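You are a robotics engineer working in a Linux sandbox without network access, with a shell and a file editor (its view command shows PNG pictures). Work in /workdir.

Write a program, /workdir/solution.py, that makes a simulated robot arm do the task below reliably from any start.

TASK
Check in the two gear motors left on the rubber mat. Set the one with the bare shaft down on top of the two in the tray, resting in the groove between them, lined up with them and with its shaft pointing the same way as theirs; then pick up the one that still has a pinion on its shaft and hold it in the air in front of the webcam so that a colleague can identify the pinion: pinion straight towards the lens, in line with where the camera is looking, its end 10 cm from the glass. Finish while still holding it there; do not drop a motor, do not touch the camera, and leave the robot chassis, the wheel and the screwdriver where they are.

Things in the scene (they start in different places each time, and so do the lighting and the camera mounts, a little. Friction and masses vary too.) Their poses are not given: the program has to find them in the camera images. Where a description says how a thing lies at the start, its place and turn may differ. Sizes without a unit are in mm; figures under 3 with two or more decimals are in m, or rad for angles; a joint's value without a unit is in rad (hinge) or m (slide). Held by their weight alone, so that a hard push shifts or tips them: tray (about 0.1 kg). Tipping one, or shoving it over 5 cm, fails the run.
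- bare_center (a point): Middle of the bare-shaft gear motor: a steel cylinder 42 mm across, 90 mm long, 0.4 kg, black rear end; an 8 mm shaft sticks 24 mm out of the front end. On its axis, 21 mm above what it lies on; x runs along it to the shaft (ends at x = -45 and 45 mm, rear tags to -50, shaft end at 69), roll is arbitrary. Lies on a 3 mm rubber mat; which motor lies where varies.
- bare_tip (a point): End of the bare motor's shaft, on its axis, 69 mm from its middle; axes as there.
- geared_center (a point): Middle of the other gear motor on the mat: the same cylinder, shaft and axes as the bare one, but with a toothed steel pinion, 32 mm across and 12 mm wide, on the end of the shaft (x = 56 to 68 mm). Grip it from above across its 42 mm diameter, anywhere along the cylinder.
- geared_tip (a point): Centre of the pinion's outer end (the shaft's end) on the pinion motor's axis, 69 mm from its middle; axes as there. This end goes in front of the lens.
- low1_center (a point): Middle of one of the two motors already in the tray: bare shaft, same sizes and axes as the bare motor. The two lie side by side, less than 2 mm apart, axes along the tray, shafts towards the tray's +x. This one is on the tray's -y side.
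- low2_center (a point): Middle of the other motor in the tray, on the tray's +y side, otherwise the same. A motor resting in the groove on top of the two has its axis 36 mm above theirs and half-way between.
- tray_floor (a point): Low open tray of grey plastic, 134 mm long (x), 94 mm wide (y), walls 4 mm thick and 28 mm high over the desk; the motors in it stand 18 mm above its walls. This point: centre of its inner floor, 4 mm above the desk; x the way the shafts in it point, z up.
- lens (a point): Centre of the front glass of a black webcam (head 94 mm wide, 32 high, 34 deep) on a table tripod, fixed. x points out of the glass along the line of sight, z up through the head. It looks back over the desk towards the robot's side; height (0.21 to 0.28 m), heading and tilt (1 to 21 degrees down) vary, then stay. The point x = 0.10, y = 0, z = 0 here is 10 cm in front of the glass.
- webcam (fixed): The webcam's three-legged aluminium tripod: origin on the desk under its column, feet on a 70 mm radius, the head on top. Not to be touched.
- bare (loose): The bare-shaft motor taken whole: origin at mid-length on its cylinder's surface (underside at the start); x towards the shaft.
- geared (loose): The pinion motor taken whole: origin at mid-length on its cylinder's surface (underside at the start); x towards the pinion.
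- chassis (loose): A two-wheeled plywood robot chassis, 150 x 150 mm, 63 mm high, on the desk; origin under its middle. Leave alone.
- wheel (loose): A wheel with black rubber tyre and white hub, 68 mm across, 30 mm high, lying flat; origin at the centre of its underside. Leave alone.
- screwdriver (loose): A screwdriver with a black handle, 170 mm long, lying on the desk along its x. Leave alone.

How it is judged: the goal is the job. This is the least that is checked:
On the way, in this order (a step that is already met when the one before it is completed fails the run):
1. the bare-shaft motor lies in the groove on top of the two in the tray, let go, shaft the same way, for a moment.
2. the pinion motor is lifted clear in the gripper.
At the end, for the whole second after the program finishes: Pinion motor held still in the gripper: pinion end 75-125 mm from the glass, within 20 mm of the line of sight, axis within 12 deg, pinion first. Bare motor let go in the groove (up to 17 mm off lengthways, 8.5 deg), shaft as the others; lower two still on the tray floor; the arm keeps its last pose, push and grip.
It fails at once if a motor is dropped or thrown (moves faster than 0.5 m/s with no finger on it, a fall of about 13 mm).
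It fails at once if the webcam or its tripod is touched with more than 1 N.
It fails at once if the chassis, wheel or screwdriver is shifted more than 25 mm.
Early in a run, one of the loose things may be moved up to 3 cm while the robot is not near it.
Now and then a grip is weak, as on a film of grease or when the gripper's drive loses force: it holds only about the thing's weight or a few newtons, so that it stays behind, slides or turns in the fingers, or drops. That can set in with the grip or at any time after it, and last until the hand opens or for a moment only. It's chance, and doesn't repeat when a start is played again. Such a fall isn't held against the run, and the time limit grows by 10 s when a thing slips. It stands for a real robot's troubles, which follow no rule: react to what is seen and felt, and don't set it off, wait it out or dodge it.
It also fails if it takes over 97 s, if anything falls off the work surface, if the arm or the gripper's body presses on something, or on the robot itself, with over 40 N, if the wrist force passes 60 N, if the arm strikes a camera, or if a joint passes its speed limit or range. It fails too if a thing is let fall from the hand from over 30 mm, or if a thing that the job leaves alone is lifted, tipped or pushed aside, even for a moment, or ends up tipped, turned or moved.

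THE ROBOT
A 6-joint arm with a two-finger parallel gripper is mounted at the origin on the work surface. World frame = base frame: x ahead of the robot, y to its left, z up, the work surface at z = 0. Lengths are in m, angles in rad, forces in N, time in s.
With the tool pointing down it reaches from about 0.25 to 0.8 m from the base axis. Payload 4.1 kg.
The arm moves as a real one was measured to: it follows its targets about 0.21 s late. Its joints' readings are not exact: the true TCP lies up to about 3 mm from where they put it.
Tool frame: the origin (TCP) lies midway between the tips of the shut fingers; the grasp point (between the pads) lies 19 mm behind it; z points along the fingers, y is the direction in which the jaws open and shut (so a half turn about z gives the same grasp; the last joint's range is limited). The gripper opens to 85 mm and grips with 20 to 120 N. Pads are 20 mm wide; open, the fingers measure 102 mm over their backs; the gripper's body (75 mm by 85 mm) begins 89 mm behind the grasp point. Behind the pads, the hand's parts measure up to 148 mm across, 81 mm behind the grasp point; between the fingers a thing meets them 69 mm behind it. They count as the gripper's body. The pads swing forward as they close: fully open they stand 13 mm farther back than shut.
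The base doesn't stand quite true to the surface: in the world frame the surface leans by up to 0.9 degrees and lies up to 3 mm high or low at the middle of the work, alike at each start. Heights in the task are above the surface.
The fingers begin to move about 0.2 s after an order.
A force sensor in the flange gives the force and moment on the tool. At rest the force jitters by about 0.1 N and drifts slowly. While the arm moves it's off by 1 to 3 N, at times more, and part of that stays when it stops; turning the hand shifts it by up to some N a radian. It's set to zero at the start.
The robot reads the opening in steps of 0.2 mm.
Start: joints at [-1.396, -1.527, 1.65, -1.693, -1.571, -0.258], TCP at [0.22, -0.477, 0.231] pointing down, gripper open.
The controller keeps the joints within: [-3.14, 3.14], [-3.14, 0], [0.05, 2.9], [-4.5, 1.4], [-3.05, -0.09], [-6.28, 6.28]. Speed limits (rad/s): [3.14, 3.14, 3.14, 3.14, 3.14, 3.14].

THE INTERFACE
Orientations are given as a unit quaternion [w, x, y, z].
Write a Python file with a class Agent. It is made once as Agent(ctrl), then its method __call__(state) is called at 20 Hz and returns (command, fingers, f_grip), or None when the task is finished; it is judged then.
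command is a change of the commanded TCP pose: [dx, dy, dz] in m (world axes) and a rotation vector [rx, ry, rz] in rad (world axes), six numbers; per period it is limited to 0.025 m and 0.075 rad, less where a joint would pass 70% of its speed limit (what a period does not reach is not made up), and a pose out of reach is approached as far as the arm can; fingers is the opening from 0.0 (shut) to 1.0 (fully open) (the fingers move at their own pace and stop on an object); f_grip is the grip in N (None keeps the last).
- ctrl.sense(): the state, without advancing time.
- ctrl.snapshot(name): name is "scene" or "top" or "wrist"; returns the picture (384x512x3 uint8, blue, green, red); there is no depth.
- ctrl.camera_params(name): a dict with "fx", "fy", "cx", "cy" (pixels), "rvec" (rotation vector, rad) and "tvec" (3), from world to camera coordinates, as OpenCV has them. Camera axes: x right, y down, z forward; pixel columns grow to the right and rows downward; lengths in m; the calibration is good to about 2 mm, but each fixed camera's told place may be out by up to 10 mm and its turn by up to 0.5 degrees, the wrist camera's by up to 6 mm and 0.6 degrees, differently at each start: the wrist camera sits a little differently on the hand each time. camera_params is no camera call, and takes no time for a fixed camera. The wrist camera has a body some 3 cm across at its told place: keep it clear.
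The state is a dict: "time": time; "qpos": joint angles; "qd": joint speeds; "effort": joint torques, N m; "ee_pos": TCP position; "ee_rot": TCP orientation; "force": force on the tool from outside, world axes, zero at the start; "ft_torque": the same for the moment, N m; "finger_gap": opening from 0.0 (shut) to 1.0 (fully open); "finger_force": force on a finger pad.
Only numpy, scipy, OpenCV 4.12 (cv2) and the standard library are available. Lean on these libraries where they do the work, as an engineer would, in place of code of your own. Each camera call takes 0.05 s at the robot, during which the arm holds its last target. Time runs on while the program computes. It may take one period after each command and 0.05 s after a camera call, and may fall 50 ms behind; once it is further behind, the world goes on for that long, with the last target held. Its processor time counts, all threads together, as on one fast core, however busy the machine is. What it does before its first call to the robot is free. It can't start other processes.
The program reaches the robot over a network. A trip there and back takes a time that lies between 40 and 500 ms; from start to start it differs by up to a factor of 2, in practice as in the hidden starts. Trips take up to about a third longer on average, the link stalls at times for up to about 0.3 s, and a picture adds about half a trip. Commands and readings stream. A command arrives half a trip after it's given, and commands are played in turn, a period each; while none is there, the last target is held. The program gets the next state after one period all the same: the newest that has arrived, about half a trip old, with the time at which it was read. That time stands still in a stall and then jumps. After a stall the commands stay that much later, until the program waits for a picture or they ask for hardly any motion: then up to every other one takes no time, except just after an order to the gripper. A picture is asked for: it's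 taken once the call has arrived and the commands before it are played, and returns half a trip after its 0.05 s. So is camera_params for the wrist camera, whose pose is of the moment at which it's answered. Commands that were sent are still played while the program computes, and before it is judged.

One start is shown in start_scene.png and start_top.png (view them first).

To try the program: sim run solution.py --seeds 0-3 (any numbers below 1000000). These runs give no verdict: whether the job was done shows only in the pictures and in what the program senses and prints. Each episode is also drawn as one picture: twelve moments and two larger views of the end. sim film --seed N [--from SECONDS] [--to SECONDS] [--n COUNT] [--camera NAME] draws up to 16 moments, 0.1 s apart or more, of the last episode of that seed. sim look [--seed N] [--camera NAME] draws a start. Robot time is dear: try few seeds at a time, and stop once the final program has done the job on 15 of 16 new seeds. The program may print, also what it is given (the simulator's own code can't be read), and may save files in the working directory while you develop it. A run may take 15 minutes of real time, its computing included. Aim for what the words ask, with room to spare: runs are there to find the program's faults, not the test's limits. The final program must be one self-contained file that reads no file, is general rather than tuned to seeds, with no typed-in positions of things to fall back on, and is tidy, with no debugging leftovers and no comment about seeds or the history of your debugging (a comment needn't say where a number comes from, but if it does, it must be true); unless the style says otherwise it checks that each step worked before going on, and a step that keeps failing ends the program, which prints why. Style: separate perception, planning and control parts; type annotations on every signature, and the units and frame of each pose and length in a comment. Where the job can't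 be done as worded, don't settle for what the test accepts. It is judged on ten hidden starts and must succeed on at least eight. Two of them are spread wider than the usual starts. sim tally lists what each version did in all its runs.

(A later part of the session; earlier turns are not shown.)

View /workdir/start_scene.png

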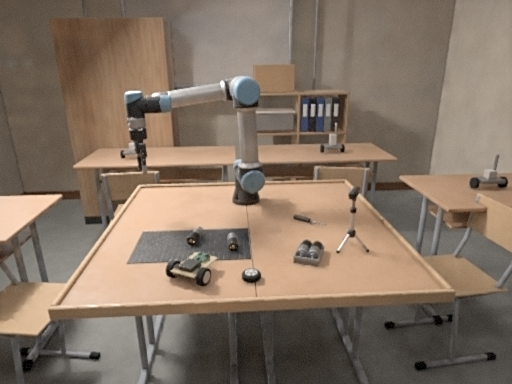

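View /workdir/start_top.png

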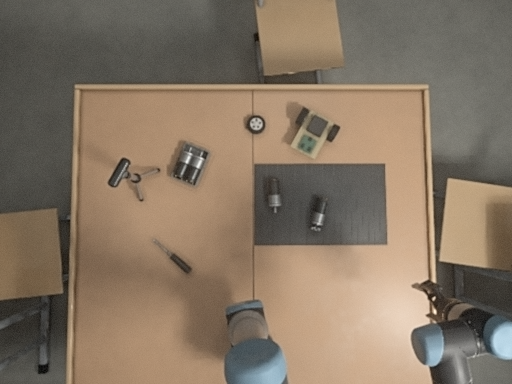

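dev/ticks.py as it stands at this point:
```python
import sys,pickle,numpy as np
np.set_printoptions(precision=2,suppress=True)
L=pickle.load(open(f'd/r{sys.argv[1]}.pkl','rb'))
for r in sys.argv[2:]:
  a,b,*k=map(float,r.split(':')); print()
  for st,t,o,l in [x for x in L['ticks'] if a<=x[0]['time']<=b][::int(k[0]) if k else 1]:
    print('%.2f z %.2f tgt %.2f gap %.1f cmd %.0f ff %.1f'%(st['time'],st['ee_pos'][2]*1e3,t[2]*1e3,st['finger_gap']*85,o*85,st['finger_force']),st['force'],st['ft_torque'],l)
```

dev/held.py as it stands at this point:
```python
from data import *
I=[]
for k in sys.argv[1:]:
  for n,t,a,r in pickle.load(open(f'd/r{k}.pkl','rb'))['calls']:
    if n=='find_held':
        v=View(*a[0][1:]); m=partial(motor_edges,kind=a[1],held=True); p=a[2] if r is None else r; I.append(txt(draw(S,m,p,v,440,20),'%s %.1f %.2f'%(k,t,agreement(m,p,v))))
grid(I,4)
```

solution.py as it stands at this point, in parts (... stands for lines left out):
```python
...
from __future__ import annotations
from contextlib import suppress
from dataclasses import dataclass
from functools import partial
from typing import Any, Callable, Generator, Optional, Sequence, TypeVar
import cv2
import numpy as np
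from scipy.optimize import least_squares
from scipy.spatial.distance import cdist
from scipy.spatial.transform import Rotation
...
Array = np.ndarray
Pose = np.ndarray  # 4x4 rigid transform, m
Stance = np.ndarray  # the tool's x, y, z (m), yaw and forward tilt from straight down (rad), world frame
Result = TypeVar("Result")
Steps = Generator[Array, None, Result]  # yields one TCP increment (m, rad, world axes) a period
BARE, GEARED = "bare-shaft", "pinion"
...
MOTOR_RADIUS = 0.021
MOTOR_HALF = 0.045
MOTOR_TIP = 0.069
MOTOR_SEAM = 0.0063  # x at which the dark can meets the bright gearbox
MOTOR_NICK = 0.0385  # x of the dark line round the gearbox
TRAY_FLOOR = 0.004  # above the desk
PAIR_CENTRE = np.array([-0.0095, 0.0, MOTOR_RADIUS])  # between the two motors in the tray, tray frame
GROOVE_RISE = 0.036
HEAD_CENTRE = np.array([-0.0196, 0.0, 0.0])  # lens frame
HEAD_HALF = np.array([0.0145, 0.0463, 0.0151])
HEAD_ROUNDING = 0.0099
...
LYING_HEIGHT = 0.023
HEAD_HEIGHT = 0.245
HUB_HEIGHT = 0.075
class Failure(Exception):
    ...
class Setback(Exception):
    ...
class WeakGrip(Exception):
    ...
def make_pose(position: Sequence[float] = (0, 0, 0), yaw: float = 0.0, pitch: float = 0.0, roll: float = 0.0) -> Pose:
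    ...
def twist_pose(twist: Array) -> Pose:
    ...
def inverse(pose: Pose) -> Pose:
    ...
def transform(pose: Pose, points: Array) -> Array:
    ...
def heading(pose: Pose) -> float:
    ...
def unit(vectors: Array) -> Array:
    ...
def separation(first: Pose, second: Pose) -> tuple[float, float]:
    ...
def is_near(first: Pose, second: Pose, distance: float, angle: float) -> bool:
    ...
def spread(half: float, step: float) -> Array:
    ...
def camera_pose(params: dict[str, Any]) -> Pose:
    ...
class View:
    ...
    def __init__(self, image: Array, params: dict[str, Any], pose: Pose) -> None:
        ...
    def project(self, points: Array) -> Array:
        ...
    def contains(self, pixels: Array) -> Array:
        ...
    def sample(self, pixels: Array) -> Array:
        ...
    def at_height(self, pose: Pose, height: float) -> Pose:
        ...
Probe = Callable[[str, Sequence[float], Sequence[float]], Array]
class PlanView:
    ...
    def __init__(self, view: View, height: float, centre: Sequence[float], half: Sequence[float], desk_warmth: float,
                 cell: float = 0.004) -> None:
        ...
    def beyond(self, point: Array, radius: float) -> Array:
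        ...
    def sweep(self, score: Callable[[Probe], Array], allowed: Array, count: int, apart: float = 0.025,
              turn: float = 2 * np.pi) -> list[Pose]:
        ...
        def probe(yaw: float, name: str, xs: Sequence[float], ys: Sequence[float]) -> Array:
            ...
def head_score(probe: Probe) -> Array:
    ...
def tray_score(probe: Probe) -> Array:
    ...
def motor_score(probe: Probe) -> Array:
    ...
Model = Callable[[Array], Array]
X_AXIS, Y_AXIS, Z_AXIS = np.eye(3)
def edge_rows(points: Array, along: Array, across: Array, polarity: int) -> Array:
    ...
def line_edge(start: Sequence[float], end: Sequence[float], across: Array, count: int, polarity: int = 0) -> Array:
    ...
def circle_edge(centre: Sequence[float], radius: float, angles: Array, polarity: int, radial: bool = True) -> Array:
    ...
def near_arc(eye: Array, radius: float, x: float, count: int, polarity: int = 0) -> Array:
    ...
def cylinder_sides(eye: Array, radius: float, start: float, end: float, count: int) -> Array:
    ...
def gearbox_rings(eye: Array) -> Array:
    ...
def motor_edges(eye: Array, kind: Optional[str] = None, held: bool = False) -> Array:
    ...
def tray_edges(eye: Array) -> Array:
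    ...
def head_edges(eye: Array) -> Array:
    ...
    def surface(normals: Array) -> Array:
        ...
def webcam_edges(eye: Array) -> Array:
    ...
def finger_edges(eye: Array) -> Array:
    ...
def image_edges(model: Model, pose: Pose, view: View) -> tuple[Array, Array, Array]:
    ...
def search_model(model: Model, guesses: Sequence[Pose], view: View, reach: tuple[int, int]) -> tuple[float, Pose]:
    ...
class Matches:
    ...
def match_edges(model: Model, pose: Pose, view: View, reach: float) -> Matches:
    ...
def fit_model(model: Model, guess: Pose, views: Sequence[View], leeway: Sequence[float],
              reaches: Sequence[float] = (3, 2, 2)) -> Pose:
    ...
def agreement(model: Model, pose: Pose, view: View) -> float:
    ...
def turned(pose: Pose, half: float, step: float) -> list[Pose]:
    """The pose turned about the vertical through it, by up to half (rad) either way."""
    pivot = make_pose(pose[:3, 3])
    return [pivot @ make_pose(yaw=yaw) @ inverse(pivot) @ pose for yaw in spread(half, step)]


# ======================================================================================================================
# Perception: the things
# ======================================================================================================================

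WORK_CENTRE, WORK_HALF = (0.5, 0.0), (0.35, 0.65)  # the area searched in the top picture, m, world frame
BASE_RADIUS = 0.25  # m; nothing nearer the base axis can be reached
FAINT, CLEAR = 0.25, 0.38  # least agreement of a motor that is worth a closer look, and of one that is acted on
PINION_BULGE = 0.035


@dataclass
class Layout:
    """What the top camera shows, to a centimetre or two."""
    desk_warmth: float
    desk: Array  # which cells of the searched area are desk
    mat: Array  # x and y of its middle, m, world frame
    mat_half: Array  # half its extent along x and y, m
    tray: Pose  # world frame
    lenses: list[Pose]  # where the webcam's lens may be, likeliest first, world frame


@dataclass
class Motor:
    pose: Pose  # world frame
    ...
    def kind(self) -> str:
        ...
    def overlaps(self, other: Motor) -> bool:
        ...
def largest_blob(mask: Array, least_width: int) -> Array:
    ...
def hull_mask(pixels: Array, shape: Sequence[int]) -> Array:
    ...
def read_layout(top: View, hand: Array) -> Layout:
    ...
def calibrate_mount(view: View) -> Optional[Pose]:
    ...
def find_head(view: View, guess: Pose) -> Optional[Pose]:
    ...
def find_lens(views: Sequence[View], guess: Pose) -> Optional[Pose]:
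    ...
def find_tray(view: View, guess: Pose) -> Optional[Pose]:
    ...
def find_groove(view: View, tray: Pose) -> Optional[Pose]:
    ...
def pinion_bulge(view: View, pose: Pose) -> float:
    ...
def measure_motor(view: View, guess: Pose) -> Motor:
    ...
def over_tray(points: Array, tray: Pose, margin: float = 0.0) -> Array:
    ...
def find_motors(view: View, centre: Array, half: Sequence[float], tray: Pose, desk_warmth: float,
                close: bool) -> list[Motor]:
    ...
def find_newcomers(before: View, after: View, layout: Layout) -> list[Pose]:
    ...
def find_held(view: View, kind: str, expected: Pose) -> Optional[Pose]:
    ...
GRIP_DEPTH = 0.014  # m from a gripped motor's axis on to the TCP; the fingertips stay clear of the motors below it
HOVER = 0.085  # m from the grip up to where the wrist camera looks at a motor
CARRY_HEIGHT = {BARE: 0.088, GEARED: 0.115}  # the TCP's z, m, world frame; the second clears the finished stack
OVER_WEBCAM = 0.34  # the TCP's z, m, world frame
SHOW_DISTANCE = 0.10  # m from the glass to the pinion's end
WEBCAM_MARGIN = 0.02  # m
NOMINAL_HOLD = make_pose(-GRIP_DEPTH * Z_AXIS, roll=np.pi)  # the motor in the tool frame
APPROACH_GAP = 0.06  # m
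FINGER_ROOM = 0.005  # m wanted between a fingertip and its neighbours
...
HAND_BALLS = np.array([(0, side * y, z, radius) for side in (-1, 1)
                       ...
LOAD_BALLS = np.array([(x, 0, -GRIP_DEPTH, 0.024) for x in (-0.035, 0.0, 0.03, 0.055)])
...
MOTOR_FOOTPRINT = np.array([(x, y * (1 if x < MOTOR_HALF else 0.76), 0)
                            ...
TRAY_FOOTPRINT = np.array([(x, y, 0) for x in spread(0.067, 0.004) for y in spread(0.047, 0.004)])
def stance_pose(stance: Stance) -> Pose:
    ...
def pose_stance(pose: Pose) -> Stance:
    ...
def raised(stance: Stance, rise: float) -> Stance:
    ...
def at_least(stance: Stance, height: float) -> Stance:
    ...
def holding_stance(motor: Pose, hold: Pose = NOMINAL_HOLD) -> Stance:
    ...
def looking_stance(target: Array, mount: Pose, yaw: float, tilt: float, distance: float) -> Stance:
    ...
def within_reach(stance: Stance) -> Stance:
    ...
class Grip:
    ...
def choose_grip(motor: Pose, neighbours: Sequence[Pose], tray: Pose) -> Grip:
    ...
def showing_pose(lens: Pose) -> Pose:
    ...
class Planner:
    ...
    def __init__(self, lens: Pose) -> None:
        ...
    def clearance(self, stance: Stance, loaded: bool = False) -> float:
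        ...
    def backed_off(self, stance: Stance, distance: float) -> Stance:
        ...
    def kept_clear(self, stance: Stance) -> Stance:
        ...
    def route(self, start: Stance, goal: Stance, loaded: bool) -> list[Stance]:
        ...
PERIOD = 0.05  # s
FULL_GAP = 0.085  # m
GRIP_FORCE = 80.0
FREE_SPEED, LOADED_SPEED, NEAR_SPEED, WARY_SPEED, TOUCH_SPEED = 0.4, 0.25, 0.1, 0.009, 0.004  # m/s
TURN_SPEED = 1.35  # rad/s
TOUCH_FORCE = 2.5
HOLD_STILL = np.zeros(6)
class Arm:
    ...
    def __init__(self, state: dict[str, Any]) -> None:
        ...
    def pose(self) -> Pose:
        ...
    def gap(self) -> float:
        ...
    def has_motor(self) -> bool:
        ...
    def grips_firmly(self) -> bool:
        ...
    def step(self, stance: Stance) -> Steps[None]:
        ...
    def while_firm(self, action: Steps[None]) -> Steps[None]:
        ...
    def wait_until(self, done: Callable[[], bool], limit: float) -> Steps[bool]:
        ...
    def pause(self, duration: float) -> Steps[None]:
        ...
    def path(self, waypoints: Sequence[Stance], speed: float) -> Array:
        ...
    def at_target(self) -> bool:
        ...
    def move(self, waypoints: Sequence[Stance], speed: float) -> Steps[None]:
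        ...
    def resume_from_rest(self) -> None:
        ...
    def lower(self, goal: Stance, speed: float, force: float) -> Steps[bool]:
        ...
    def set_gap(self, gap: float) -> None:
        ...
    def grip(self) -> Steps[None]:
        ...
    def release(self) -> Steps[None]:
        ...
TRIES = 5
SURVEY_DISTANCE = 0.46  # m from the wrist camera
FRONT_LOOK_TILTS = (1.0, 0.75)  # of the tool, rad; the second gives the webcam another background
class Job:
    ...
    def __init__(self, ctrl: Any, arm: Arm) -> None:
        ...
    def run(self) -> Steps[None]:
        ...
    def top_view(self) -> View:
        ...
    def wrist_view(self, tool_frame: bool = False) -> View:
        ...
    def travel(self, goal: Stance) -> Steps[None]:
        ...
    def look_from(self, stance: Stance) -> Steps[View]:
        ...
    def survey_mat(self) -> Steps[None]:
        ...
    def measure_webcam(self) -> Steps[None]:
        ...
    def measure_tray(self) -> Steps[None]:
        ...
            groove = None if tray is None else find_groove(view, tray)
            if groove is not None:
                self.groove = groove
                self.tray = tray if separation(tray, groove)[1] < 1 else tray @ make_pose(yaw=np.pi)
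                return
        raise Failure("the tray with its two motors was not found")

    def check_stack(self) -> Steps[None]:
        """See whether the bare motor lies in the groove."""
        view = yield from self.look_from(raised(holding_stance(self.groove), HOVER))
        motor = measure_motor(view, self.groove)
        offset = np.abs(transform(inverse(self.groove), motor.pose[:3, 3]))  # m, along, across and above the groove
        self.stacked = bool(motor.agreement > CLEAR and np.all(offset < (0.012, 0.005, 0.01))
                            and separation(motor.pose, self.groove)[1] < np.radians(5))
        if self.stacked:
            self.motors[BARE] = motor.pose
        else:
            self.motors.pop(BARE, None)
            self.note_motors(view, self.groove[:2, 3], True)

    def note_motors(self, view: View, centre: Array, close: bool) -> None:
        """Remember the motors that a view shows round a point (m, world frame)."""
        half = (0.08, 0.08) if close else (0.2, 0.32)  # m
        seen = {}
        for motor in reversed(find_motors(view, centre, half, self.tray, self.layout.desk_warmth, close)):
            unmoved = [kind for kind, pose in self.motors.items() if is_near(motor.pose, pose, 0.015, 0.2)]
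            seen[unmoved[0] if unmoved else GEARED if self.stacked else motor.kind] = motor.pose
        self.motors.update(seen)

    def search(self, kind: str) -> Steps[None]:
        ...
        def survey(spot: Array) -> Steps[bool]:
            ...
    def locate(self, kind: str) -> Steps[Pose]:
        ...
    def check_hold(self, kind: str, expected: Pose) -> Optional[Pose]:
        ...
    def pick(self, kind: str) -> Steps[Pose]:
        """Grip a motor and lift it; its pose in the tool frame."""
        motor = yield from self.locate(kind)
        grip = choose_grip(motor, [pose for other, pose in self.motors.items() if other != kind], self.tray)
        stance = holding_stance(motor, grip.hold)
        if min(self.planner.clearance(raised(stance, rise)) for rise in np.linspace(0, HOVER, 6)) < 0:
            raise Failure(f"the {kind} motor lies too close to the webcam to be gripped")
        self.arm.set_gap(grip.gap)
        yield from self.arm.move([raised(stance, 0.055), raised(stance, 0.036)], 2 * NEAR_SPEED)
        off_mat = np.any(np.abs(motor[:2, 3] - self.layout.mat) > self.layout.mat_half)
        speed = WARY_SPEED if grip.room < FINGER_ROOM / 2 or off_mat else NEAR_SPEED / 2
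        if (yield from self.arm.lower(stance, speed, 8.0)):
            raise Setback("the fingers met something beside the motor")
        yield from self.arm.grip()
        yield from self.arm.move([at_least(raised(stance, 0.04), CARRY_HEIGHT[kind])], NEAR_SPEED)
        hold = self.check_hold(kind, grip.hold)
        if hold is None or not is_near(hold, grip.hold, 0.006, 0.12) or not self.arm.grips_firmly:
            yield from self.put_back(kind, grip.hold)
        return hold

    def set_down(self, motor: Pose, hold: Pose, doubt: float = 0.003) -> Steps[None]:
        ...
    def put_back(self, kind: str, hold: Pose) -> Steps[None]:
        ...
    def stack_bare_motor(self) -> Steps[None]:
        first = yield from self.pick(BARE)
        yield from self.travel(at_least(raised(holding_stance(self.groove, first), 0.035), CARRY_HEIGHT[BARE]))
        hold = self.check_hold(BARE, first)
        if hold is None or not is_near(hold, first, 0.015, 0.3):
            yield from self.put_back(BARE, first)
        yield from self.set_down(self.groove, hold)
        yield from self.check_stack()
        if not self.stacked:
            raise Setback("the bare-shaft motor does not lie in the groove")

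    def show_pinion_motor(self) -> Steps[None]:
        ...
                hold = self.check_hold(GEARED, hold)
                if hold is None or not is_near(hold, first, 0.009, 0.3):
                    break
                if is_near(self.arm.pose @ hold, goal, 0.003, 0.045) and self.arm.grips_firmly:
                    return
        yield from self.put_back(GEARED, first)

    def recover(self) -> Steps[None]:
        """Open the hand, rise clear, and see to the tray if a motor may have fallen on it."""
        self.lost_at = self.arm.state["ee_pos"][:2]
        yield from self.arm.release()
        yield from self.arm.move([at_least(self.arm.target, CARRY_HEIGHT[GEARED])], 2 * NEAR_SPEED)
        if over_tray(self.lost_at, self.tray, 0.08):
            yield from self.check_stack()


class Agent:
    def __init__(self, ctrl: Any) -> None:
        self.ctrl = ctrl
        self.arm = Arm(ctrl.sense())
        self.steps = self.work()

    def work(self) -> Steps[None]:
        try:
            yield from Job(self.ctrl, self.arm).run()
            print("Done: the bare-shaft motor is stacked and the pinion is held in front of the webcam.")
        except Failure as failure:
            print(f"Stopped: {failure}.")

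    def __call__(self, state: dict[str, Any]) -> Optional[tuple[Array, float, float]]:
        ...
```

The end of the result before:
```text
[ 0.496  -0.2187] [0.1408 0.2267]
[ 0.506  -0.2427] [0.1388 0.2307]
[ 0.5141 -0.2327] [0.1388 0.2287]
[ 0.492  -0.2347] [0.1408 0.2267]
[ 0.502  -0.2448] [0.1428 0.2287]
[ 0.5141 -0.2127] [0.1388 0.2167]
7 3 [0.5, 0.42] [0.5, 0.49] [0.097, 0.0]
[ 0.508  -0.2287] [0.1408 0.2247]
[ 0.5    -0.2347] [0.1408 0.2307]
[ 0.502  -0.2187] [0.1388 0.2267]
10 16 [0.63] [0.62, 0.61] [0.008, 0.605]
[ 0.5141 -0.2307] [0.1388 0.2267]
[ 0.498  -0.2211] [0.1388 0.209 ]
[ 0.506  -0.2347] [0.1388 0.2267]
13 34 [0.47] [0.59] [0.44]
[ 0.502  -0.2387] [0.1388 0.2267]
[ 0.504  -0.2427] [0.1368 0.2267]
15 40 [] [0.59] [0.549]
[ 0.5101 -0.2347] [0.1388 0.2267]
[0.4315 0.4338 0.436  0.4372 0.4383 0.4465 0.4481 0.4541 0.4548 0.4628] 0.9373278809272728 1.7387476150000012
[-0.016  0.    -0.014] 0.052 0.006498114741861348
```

```bash
cd /workdir; python3 - <<'E'
s=open('solution.py').read()
def R(a,b):
    global s
    assert s.count(a)==1,a
    s=s.replace(a,b)
def B(a,b,new):
    global s
    i=s.index(a); j=s.index(b,i); s=s[:i]+new+s[j:]
B("    def check_stack(","    def note_motors",'''    def look_at_stack(self) -> Steps[View]:
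        return (yield from self.look_from(raised(holding_stance(self.groove), HOVER)))

    def check_stack(self, view: View) -> None:
        """Note whether the bare motor lies in the groove."""
        motor = measure_motor(view, self.groove)
        offset = np.abs(transform(inverse(self.groove), motor.pose[:3, 3]))  # m, along, across and above the groove
        self.stacked = bool(motor.agreement > CLEAR and np.all(offset < (0.012, 0.005, 0.01))
                            and separation(motor.pose, self.groove)[1] < np.radians(5))
        self.motors.pop(BARE, None)
        if self.stacked:
            self.motors[BARE] = motor.pose

''')
R('''        yield from self.check_stack()
        if not self.stacked:''','''        self.check_stack((yield from self.look_at_stack()))
        if not self.stacked:''')
B("    def recover(","class Agent:",'''    def recover(self) -> Steps[None]:
        """Open the hand, rise clear, and see to the tray if a motor may have fallen on it."""
        self.lost_at = self.arm.state["ee_pos"][:2]
        kind = GEARED if self.stacked else BARE
        if kind in self.motors and np.linalg.norm(self.motors[kind][:2, 3] - self.lost_at) > 0.05:
            del self.motors[kind]
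        yield from self.arm.release()
        yield from self.arm.move([at_least(self.arm.target, CARRY_HEIGHT[GEARED])], 2 * NEAR_SPEED)
        if over_tray(self.lost_at, self.tray, 0.08):
            view = yield from self.look_at_stack()
            tray = find_tray(view, self.tray)
            if tray is not None:
                self.tray, self.groove = tray, tray @ inverse(self.tray) @ self.groove
            self.check_stack(view)
            self.note_motors(view, self.groove[:2, 3], True)


''')
open('solution.py','w').write(s)
E
cat > dev/scen.py <<'E'

_sb, _sp, _done = Job.stack_bare_motor, Job.show_pinion_motor, []
def _leave(self, kind, place, then):
    hold = yield from self.pick(kind)
    yield from self.travel(at_least(holding_stance(place, hold), .115))
    yield from self.set_down(place, hold, 0.006)
    yield from self.arm.move([at_least(self.arm.target, .115)], .2)
    if then is not None: yield from self.travel(np.array(then))
    raise Setback('STAGED')
def _bare(self):
    if SCEN in 'AB' and not _done:
        _done.append(1)
        if SCEN == 'A': yield from _leave(self, BARE, make_pose((.31, -.36, .019), 1.0), (.56, .1, .115, 0, 0))
        else: yield from _leave(self, BARE, self.groove @ make_pose((0, 0, .005), yaw=1.1), None)
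    yield from _sb(self)
def _pin(self):
    if SCEN == 'C' and not _done:
        _done.append(1); yield from _leave(self, GEARED, self.tray @ make_pose((-.10, 0.0, .016), yaw=-1.4), (.58, .16, .2, 1.2, 0))
    yield from _sp(self)
Job.stack_bare_motor, Job.show_pinion_motor = _bare, _pin
if SCEN == 'D':
    def _firm(s):
        if s.loaded and s.state['ee_pos'][2] > .16 and not _done: _done.append(1)
        if not s.loaded and _done == [1]: _done.append(2)
        return _done != [1] and s.state['finger_force'] > 40
    Arm.grips_firmly = property(_firm)
E
sc(){ (cat solution.py dev/hooks.py; echo "SCEN='$1'"; cat dev/scen.py) > dev/run_$1.py; sim run dev/run_$1.py --seeds $2 | grep -v -e calibrate -e read_layout -e find_head -e find_groove; }
sc A 1; sc B 31; sc C 1; sc D 32
```

```text
seed 1: ran (81.39 s, 3.82 s of it while the program computed)
  peaks (forces smoothed over 0.04 s; joint_speed as a share of its limit): {'wrist_N': 29.85, 'joint_speed': 0.49}
  printed:
    3.2 find_motors [ 437.3 -362.9   22. ][121.4   0. ] a=0.40 b=0.252 | [489.1 -87.3  22. ][-169.6    0. ] a=0.31 b=0.035
    9.0 find_lens [648.8 323.4 248.8][-106.6    9.4]
    11.4 find_tray [618.  196.2   1.7][20.6  0. ]
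    15.1 find_motors [ 483.  -115.2   21.1][-167.8    0. ] a=0.66 b=0.000
    16.7 find_motors [ 482.9 -115.1   20.8][-168.    0.] a=0.63 b=0.009
    19.9 lower goal 6.8 at 6.8 touched False
    22.4 find_held [  0.5  -0.3 -13.9][-0.1  1.1]
    29.3 lower goal -6.9 at 7.3 touched True
    34.9 s: STAGED
    36.5 find_tray [618.  196.4   1.9][20.6  0. ]
    36.5 measure_motor [625.9 181.7  57.5][21.3  0. ] a=0.30 b=0.000
    36.5 find_motors 
    39.2 find_motors 
    42.4 find_newcomers [ 302.9 -345.1   23. ][60.  0.] | [ 552.3 -100.3   23. ][170.   0.]
    44.6 find_motors [ 309.1 -359.7   21.9][57.8  0. ] a=0.57 b=0.012 | [ 436.7 -360.5   22. ][120.3   0. ] a=0.34 b=0.249
    47.3 find_motors [ 309.8 -359.7   21.8][57.8  0. ] a=0.67 b=0.015
    53.6 lower goal 7.8 at 7.8 touched False
    56.1 find_held [ -0.3   0.  -11.5][ 0.1 -1. ]
    60.0 find_held [  0.1  -0.1 -12.2][ 0.1 -0.4]
    63.6 lower goal 34.7 at 44.4 touched True
    66.6 measure_motor [608.9 192.6  56.5][20.9  0. ] a=0.52 b=0.063
    70.0 find_motors [ 436.7 -362.5   22.2][120.3   0. ] a=0.64 b=0.283
    73.2 lower goal 8.2 at 8.2 touched False
    75.9 find_held [  0.8  -0.2 -14. ][-0.   0.3]
    79.6 find_held [  0.6  -0.2 -13.7][0.  0.4]
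    Done: the bare-shaft motor is stacked and the pinion is held in front of the webcam.
    log 17
seed 1 drawn, picture: /workdir/pics/film_26_1.png
1 run
seed 31: ran (74.7 s, 4.6 s of it while the program computed)
  peaks (forces smoothed over 0.04 s; joint_speed as a share of its limit): {'wrist_N': 18.36, 'joint_speed': 0.46}
  printed:
    3.4 find_motors [ 443.  -359.    22.3][80.7  0. ] a=0.53 b=0.714 | [ 440.  -177.4   21.1][-124.7    0. ] a=0.47 b=0.000
    9.2 find_lens [673.2 313.  261.4][-115.8   10.7]
    11.9 find_tray [634.7  89.6   1.7][-1.4  0. ]
    15.1 find_motors [ 439.9 -174.8   21. ][-124.4    0. ] a=0.67 b=0.000
    18.6 lower goal 7.0 at 7.0 touched False
    21.1 find_held [ -0.    0.2 -13.8][-0.1  0.8]
    29.3 lower goal 37.9 at 48.7 touched True
    32.4 s: STAGED
    34.5 find_tray [634.7  89.8   0.9][-1.6  0. ]
    34.5 measure_motor [633.4 100.9  57. ][3.1 0. ] a=0.04 b=0.163
    34.5 find_motors [626.3  88.7  60.7][61.8  0. ] a=0.65 b=0.008
    37.3 find_motors [627.3  88.8  61. ][62.1  0. ] a=0.70 b=0.072
    40.1 find_motors 
    43.7 find_newcomers [ 467.8 -357.1   23. ][100.   0.] | [ 492.  -124.4   23. ][50.  0.] | [681.  140.4  23. ][180.   0.]
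    46.2 find_motors [ 443.  -358.3   21.1][80.9  0. ] a=0.58 b=0.357
    48.5 find_motors [ 443.5 -359.8   22.8][81.1  0. ] a=0.51 b=0.833
    51.0 find_motors [609.  -22.7  22.7][177.8   0. ] a=0.25 b=0.001
    55.1 find_motors 
    59.3 find_motors 
    62.7 find_newcomers [ 471.8 -353.1   23. ][120.   0.] | [ 415.5 -204.6   23. ][160.   0.] | [681.  140.4  23. ][180.   0.]
    65.2 find_motors [ 442.8 -358.2   21.4][80.4  0. ] a=0.59 b=0.422
    67.2 find_motors [ 443.4 -359.    22. ][81.  0.] a=0.55 b=0.866
    69.9 find_motors 
    72.4 find_motors [ 443.  -359.2   22.5][80.9  0. ] a=0.55 b=0.750
    Stopped: the bare-shaft motor was not found.
    log 18
seed 31 drawn, picture: /workdir/pics/film_27_31.png
1 run
seed 1: ran (62.48 s, 2.12 s of it while the program computed)
  peaks (forces smoothed over 0.04 s; joint_speed as a share of its limit): {'wrist_N': 35.06, 'joint_speed': 0.48}
  printed:
    3.0 find_motors [ 437.3 -362.9   22. ][121.4   0. ] a=0.36 b=0.264 | [489.  -86.8  22.1][-169.8    0. ] a=0.31 b=0.040
    8.4 find_lens [648.8 323.4 248.7][-106.6    9.8]
    10.8 find_tray [618.  196.2   1.7][20.6  0. ]
    14.6 find_motors [ 483.1 -115.3   21. ][-167.8    0. ] a=0.63 b=0.000
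    16.1 find_motors [ 483.  -115.    20.8][-168.    0.] a=0.61 b=0.006
    19.3 lower goal 6.8 at 6.8 touched False
    21.0 s: the motor slipped out of the fingers
    23.7 find_motors [ 483.4 -116.5   20.6][-168.3    0. ] a=0.61 b=0.003
    27.0 lower goal 6.6 at 6.6 touched False
    29.4 find_held [  0.8  -0.3 -14.3][-0.1  1.1]
    33.3 find_held [  0.5  -0.3 -14. ][-0.1  0.9]
    36.9 lower goal 32.7 at 42.6 touched True
    39.9 measure_motor [609.3 192.5  57.3][21.3  0. ] a=0.50 b=0.062
    43.2 find_motors [ 436.8 -362.5   22. ][120.3   0. ] a=0.64 b=0.176
    46.5 lower goal 8.0 at 8.0 touched False
    48.2 s: the motor slipped out of the fingers
    51.0 find_motors [ 436.6 -362.6   21.9][120.5   0. ] a=0.67 b=0.212
    54.2 lower goal 7.9 at 7.9 touched False
    57.0 find_held [  0.9  -0.2 -14.5][0.  0.5]
    60.6 find_held [  0.7  -0.3 -14.3][0.  0.5]
    Done: the bare-shaft motor is stacked and the pinion is held in front of the webcam.
    log 19
seed 1 drawn, picture: /workdir/pics/film_28_1.png
1 run
seed 32: ran (68.96 s, 1.94 s of it while the program computed)
  peaks (forces smoothed over 0.04 s; joint_speed as a share of its limit): {'wrist_N': 26.76, 'joint_speed': 0.41}
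  printed:
    3.6 find_motors [ 511.3 -207.7   21.9][5.7 0. ] a=0.56 b=0.000 | [ 465.7 -253.5   21. ][-11.8   0. ] a=0.51 b=0.385
    9.7 find_lens [586.8 295.4 264.1][-111.4    2. ]
    12.7 find_tray [518.4 110.8   2.6][-8.5  0. ]
    15.4 find_motors [ 511.8 -206.7   22.1][5.1 0. ] a=0.62 b=0.007 | [ 465.7 -253.4   22.2][-11.7   0. ] a=0.59 b=0.600
    19.2 lower goal 8.1 at 8.1 touched False
    21.9 find_held [-16.2   0.  -11.6][0.1 0.3]
    24.8 find_held [-16.5  -0.1 -11.5][0.1 0. ]
    29.3 lower goal 36.1 at 45.2 touched True
    32.8 measure_motor [511.  111.6  58.1][-7.6  0. ] a=0.56 b=0.065
    35.5 find_motors [ 466.1 -253.3   22.1][-12.1   0. ] a=0.62 b=0.483
    39.4 lower goal 8.1 at 8.1 touched False
    42.6 find_held [  0.1  -0.5 -13.4][-0.  -0.4]
    47.7 find_held [  0.1  -0.5 -13.3][-0.  -0.4]
    51.8 lower goal -3.2 at 9.2 touched True
    54.1 s: the motor was badly held and has been put back
    56.4 find_motors [ 465.7 -253.2   21.9][-12.1   0. ] a=0.61 b=0.480
    60.2 lower goal 7.9 at 7.9 touched False
    63.3 find_held [  0.2  -0.5 -13.7][-0.  -0.3]
    66.9 find_held [  0.6  -0.5 -13.8][-0.  0.]
    Done: the bare-shaft motor is stacked and the pinion is held in front of the webcam.
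    log 20
seed 32 drawn, picture: /workdir/pics/film_29_32.png
1 run
```

```bash
cd /workdir; python3 - <<'E'
import pickle,numpy as np
for k in (17,19,20):
    T=pickle.load(open(f'd/r{k}.pkl','rb'))['ticks']; F=np.array([np.linalg.norm(t[0]['force']) for t in T]); last=-9
    for i in np.where(F>20)[0]:
        if T[i][0]['time']-last>1: print(k,T[i][0]['time'],F[i:i+15].max())
        last=T[i][0]['time']
s=open('solution.py').read()
def R(a,b):
    global s
    assert s.count(a)==1,a
    s=s.replace(a,b)
R('''            unmoved = [kind for kind, pose in self.motors.items() if is_near(motor.pose, pose, 0.015, 0.2)]
            seen[unmoved[0] if unmoved else GEARED if self.stacked else motor.kind] = motor.pose
''','''            seen[self.identify(motor)] = motor.pose
''')
R('''    def note_motors(''','''    def identify(self, motor: Motor) -> str:
        """Tell a motor by where the two are known to be; only the mat's plain ground shows a pinion for sure."""
        for kind, pose in self.motors.items():
            if is_near(motor.pose, pose, 0.015, 0.2):
                return kind
        if self.stacked:
            return GEARED
        return BARE if GEARED in self.motors and not self.layout.on_mat(motor.pose) else motor.kind

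    def note_motors(''')
R('''likeliest first, world frame
''','''likeliest first, world frame

    def on_mat(self, pose: Pose) -> bool:
        """Whether a pose (world frame) lies over the mat."""
        return bool(np.all(np.abs(pose[:2, 3] - self.mat) < self.mat_half))
''')
R('''        off_mat = np.any(np.abs(motor[:2, 3] - self.layout.mat) > self.layout.mat_half)
        speed = WARY_SPEED if grip.room < FINGER_ROOM / 2 or off_mat else NEAR_SPEED / 2
''','''        speed = NEAR_SPEED / 2 if grip.room > FINGER_ROOM / 2 and self.layout.on_mat(motor) else WARY_SPEED
''')
R("PINION_BULGE = 0.035","PINION_BULGE = 0.05")
open('solution.py','w').write(s)
E
python3 dev/ticks.py 19 19.7:21.6 46.9:48.5
```

```text
17 20.5167 28.31039836769151
17 29.375 35.68015732327925
17 54.2333 42.873416573332854
17 73.825 23.193482011278704
19 19.8917 27.620450397599495
19 27.6 27.600087522969826
19 47.15 23.664463912561683
19 48.1583 40.57305174133462
19 54.7917 27.01269677893779
20 19.9167 23.649628132920494
20 29.7 28.489987794131878
20 40.1583 25.846489702541884
20 52.1333 21.726850950032055
20 60.9583 23.903641065417737

19.74 z 6.81 tgt 6.79 gap 59.5 cmd 0 ff 0.0 [-5.22  1.06  0.28] [ 0.    0.02 -0.01] False
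19.80 z 6.82 tgt 6.79 gap 51.6 cmd 0 ff 0.0 [-4.92  1.06  0.17] [ 0.    0.02 -0.01] False
19.84 z 6.82 tgt 6.79 gap 45.3 cmd 0 ff 0.0 [-5.12  1.06  0.12] [ 0.01  0.02 -0.02] False
19.89 z 7.03 tgt 6.79 gap 38.6 cmd 0 ff 48.3 [-12.28   4.16  24.39] [ 0.68  2.02 -0.01] False
19.93 z 7.56 tgt 6.79 gap 36.7 cmd 0 ff 80.2 [-7.06  2.02 11.63] [ 0.17  0.55 -0.02] False
19.99 z 7.57 tgt 6.79 gap 36.7 cmd 0 ff 80.3 [-6.76  1.97 12.39] [ 0.11  0.52 -0.02] False
20.04 z 7.55 tgt 6.79 gap 36.7 cmd 0 ff 80.3 [-7.04  1.86 12.67] [ 0.12  0.51 -0.02] False
20.09 z 7.48 tgt 6.97 gap 36.7 cmd 0 ff 80.9 [-4.79  1.51  8.64] [-0.11 -0.06 -0.01] True
20.15 z 7.15 tgt 7.74 gap 40.6 cmd 0 ff 15.3 [-5.95  1.9  -1.6 ] [ 0.04  0.08 -0.02] True
20.20 z 6.96 tgt 9.53 gap 41.0 cmd 0 ff 11.5 [-4.7   1.8   0.07] [-0.08 -0.14 -0.02] True
20.24 z 6.91 tgt 12.51 gap 41.0 cmd 0 ff 9.5 [-5.21  1.36  0.92] [-0.03 -0.05 -0.02] True
20.29 z 6.89 tgt 16.52 gap 41.0 cmd 0 ff 9.5 [-5.19  1.77  0.94] [-0.02 -0.04 -0.03] True
20.35 z 6.89 tgt 21.12 gap 41.0 cmd 0 ff 9.5 [-4.98  1.36  1.06] [-0.03 -0.04 -0.02] True
20.40 z 6.89 tgt 25.90 gap 41.0 cmd 0 ff 9.5 [-5.35  1.16  0.98] [-0.03 -0.05 -0.02] True
20.45 z 6.91 tgt 30.68 gap 41.0 cmd 0 ff 9.4 [-4.46  1.48 -0.36] [-0.09 -0.18 -0.02] True
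20.50 z 6.99 tgt 35.45 gap 41.0 cmd 0 ff 9.3 [-5.01  1.57 -1.  ] [-0.01 -0.06 -0.02] True
20.54 z 7.29 tgt 40.23 gap 41.0 cmd 0 ff 9.3 [-4.86  1.59 -0.54] [-0.03 -0.   -0.02] True
20.59 z 8.15 tgt 45.01 gap 41.0 cmd 0 ff 9.1 [-5.16  0.62 -0.82] [-0.03  0.02 -0.02] True
20.65 z 10.07 tgt 49.78 gap 41.0 cmd 0 ff 8.8 [-5.2   1.03 -1.42] [-0.03  0.02 -0.02] True
20.70 z 12.54 tgt 54.56 gap 41.0 cmd 0 ff 8.4 [-4.83  1.67 -0.45] [-0.03  0.03 -0.02] True
20.75 z 15.73 tgt 59.34 gap 41.0 cmd 0 ff 7.9 [-5.66  1.35 -1.8 ] [ 0.    0.02 -0.02] True
20.79 z 18.80 tgt 64.11 gap 41.0 cmd 0 ff 7.5 [-5.43  2.15 -0.41] [ 0.02  0.03 -0.03] True
20.84 z 22.86 tgt 68.89 gap 40.6 cmd 0 ff 6.4 [-5.04  1.36  0.42] [ 0.03  0.02 -0.02] True
20.89 z 27.30 tgt 73.67 gap 38.0 cmd 0 ff 8.7 [-5.97  0.15  4.11] [ 0.06  0.02 -0.02] True
20.94 z 32.05 tgt 78.27 gap 33.7 cmd 0 ff 9.6 [-5.35  2.18  8.65] [ 0.09  0.02 -0.03] True
21.00 z 37.80 tgt 78.27 gap 24.0 cmd 60 ff 10.6 [-5.13  2.82 15.1 ] [ 0.14 -0.   -0.02] False
21.04 z 41.82 tgt 78.27 gap 14.0 cmd 60 ff 0.4 [-5.54  0.84  1.51] [-0.07 -0.04 -0.01] False
21.09 z 45.90 tgt 78.27 gap 2.2 cmd 60 ff 0.0 [-5.15  1.18 -0.76] [ 0.02  0.04 -0.02] False
21.14 z 50.41 tgt 78.27 gap 0.0 cmd 60 ff 0.0 [-5.28  1.75 -1.85] [ 0.01  0.   -0.02] False
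21.19 z 55.12 tgt 78.27 gap 0.0 cmd 60 ff 0.0 [-5.13  2.11 -1.13] [ 0.01  0.02 -0.02] False
21.24 z 59.85 tgt 78.27 gap 0.0 cmd 60 ff 0.0 [-5.53  1.61 -0.72] [ 0.01  0.02 -0.03] False
21.29 z 64.59 tgt 78.27 gap 0.0 cmd 60 ff 0.0 [-4.63  2.41 -0.18] [ 0.01  0.02 -0.03] False
21.35 z 69.45 tgt 78.27 gap 0.0 cmd 60 ff 0.0 [-5.87  1.56 -0.05] [-0.    0.01 -0.02] False
21.40 z 72.47 tgt 78.27 gap 0.0 cmd 60 ff 0.0 [-5.57  1.26  0.37] [ 0.01  0.02 -0.01] False
21.44 z 74.26 tgt 78.27 gap 0.6 cmd 60 ff 0.0 [-5.42  1.29 -0.08] [ 0.    0.01 -0.02] False
21.49 z 75.68 tgt 78.27 gap 7.1 cmd 60 ff 0.0 [-5.78  1.98 -0.31] [ 0.01  0.02 -0.03] False
21.55 z 76.76 tgt 78.27 gap 15.8 cmd 60 ff 0.0 [-5.02  2.43  0.24] [ 0.01  0.02 -0.03] False
21.59 z 77.26 tgt 78.27 gap 22.1 cmd 60 ff 0.0 [-4.6   1.73  0.  ] [ 0.01  0.02 -0.03] False

46.91 z 8.03 tgt 8.00 gap 59.9 cmd 0 ff 0.0 [-4.44  5.55  0.37] [0.04 0.02 0.04] False
46.96 z 8.02 tgt 8.00 gap 59.9 cmd 0 ff 0.0 [-4.32  5.74  0.35] [0.03 0.02 0.05] False
47.01 z 8.04 tgt 8.00 gap 58.5 cmd 0 ff 0.0 [-4.32  5.52  0.6 ] [0.03 0.02 0.05] False
47.06 z 8.02 tgt 8.00 gap 51.6 cmd 0 ff 0.0 [-4.35  5.8   0.37] [0.03 0.01 0.05] False
47.11 z 8.01 tgt 8.00 gap 44.1 cmd 0 ff 0.0 [-3.98  5.55  0.4 ] [0.03 0.02 0.04] False
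47.15 z 8.29 tgt 8.00 gap 38.6 cmd 0 ff 47.9 [-7.13  9.45 20.49] [1.2  0.79 0.05] False
47.20 z 8.86 tgt 8.00 gap 36.7 cmd 0 ff 81.0 [-5.8   6.95 10.34] [0.45 0.3  0.06] False
47.25 z 8.81 tgt 8.00 gap 36.7 cmd 0 ff 81.0 [-5.56  7.62 10.83] [0.46 0.28 0.06] False
47.30 z 8.84 tgt 8.00 gap 36.7 cmd 0 ff 81.0 [-5.73  6.8  10.66] [0.45 0.27 0.05] False
47.35 z 8.78 tgt 8.18 gap 36.7 cmd 0 ff 81.1 [-5.07  6.77  9.71] [ 0.32  0.03 -0.01] True
47.40 z 8.48 tgt 8.97 gap 40.0 cmd 0 ff 26.2 [-4.62  5.23  1.93] [-0.06 -0.04  0.06] True
47.46 z 8.31 tgt 10.79 gap 40.0 cmd 0 ff 26.3 [-4.28  5.44  4.05] [ 0.05 -0.06  0.06] True
47.50 z 8.29 tgt 13.83 gap 40.0 cmd 0 ff 26.3 [-4.39  5.41  3.75] [ 0.06 -0.06  0.06] True
47.55 z 8.30 tgt 17.91 gap 40.0 cmd 0 ff 26.3 [-4.53  5.44  3.57] [ 0.06 -0.06  0.06] True
47.59 z 8.30 tgt 22.59 gap 40.0 cmd 0 ff 26.3 [-4.49  5.33  3.49] [ 0.05 -0.06  0.07] True
47.66 z 8.30 tgt 27.46 gap 40.0 cmd 0 ff 26.3 [-4.42  5.4   3.67] [ 0.04 -0.06  0.06] True
47.70 z 8.30 tgt 32.32 gap 40.0 cmd 0 ff 26.2 [-4.23  5.43  2.64] [-0.03 -0.13  0.06] True
47.76 z 8.38 tgt 37.18 gap 39.8 cmd 0 ff 28.3 [-4.01  4.8  -0.18] [-0.17 -0.21  0.05] True
47.79 z 8.51 tgt 42.05 gap 39.8 cmd 0 ff 29.5 [-4.35  5.89 -2.11] [-0.06 -0.04  0.05] True
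47.86 z 9.52 tgt 46.91 gap 39.6 cmd 0 ff 29.9 [-4.13  6.05 -2.4 ] [ 0.02 -0.03  0.05] True
47.90 z 10.85 tgt 51.77 gap 39.6 cmd 0 ff 29.9 [-4.07  5.85 -2.71] [ 0.04 -0.    0.05] True
47.96 z 13.69 tgt 56.64 gap 39.4 cmd 0 ff 29.9 [-3.8   5.81 -3.03] [0.02 0.03 0.04] True
48.01 z 16.92 tgt 61.50 gap 39.4 cmd 0 ff 29.9 [-3.85  5.66 -1.66] [0.02 0.05 0.05] True
48.06 z 20.71 tgt 66.36 gap 39.0 cmd 0 ff 29.7 [-3.55  4.74 -0.31] [0.02 0.1  0.04] True
48.10 z 24.37 tgt 71.23 gap 38.2 cmd 0 ff 29.5 [-4.61  4.97  5.77] [0.03 0.12 0.05] True
48.16 z 30.31 tgt 76.09 gap 34.7 cmd 0 ff 29.4 [-4.83  4.74 20.97] [0.06 0.14 0.06] True
48.21 z 36.07 tgt 76.09 gap 27.0 cmd 60 ff 32.3 [-3.4  6.5 39.9] [0.06 0.13 0.05] False
48.26 z 41.77 tgt 76.09 gap 14.8 cmd 60 ff 11.8 [-4.4   4.86 23.63] [-0.12 -0.15  0.05] False
48.31 z 44.99 tgt 76.09 gap 2.8 cmd 60 ff 0.0 [-5.46  5.98 -1.4 ] [0.09 0.08 0.05] False
48.35 z 48.00 tgt 76.09 gap 0.2 cmd 60 ff 0.0 [-4.62  5.37 -1.43] [0.05 0.04 0.05] False
48.40 z 52.49 tgt 76.09 gap 0.0 cmd 60 ff 0.0 [-4.02  6.91 -0.44] [0.03 0.02 0.04] False
48.45 z 57.24 tgt 76.09 gap 0.0 cmd 60 ff 0.0 [-5.03  5.59  0.02] [0.03 0.02 0.05] False
48.50 z 62.03 tgt 76.09 gap 0.0 cmd 60 ff 0.0 [-4.64  6.32  0.19] [0.03 0.02 0.05] False
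```

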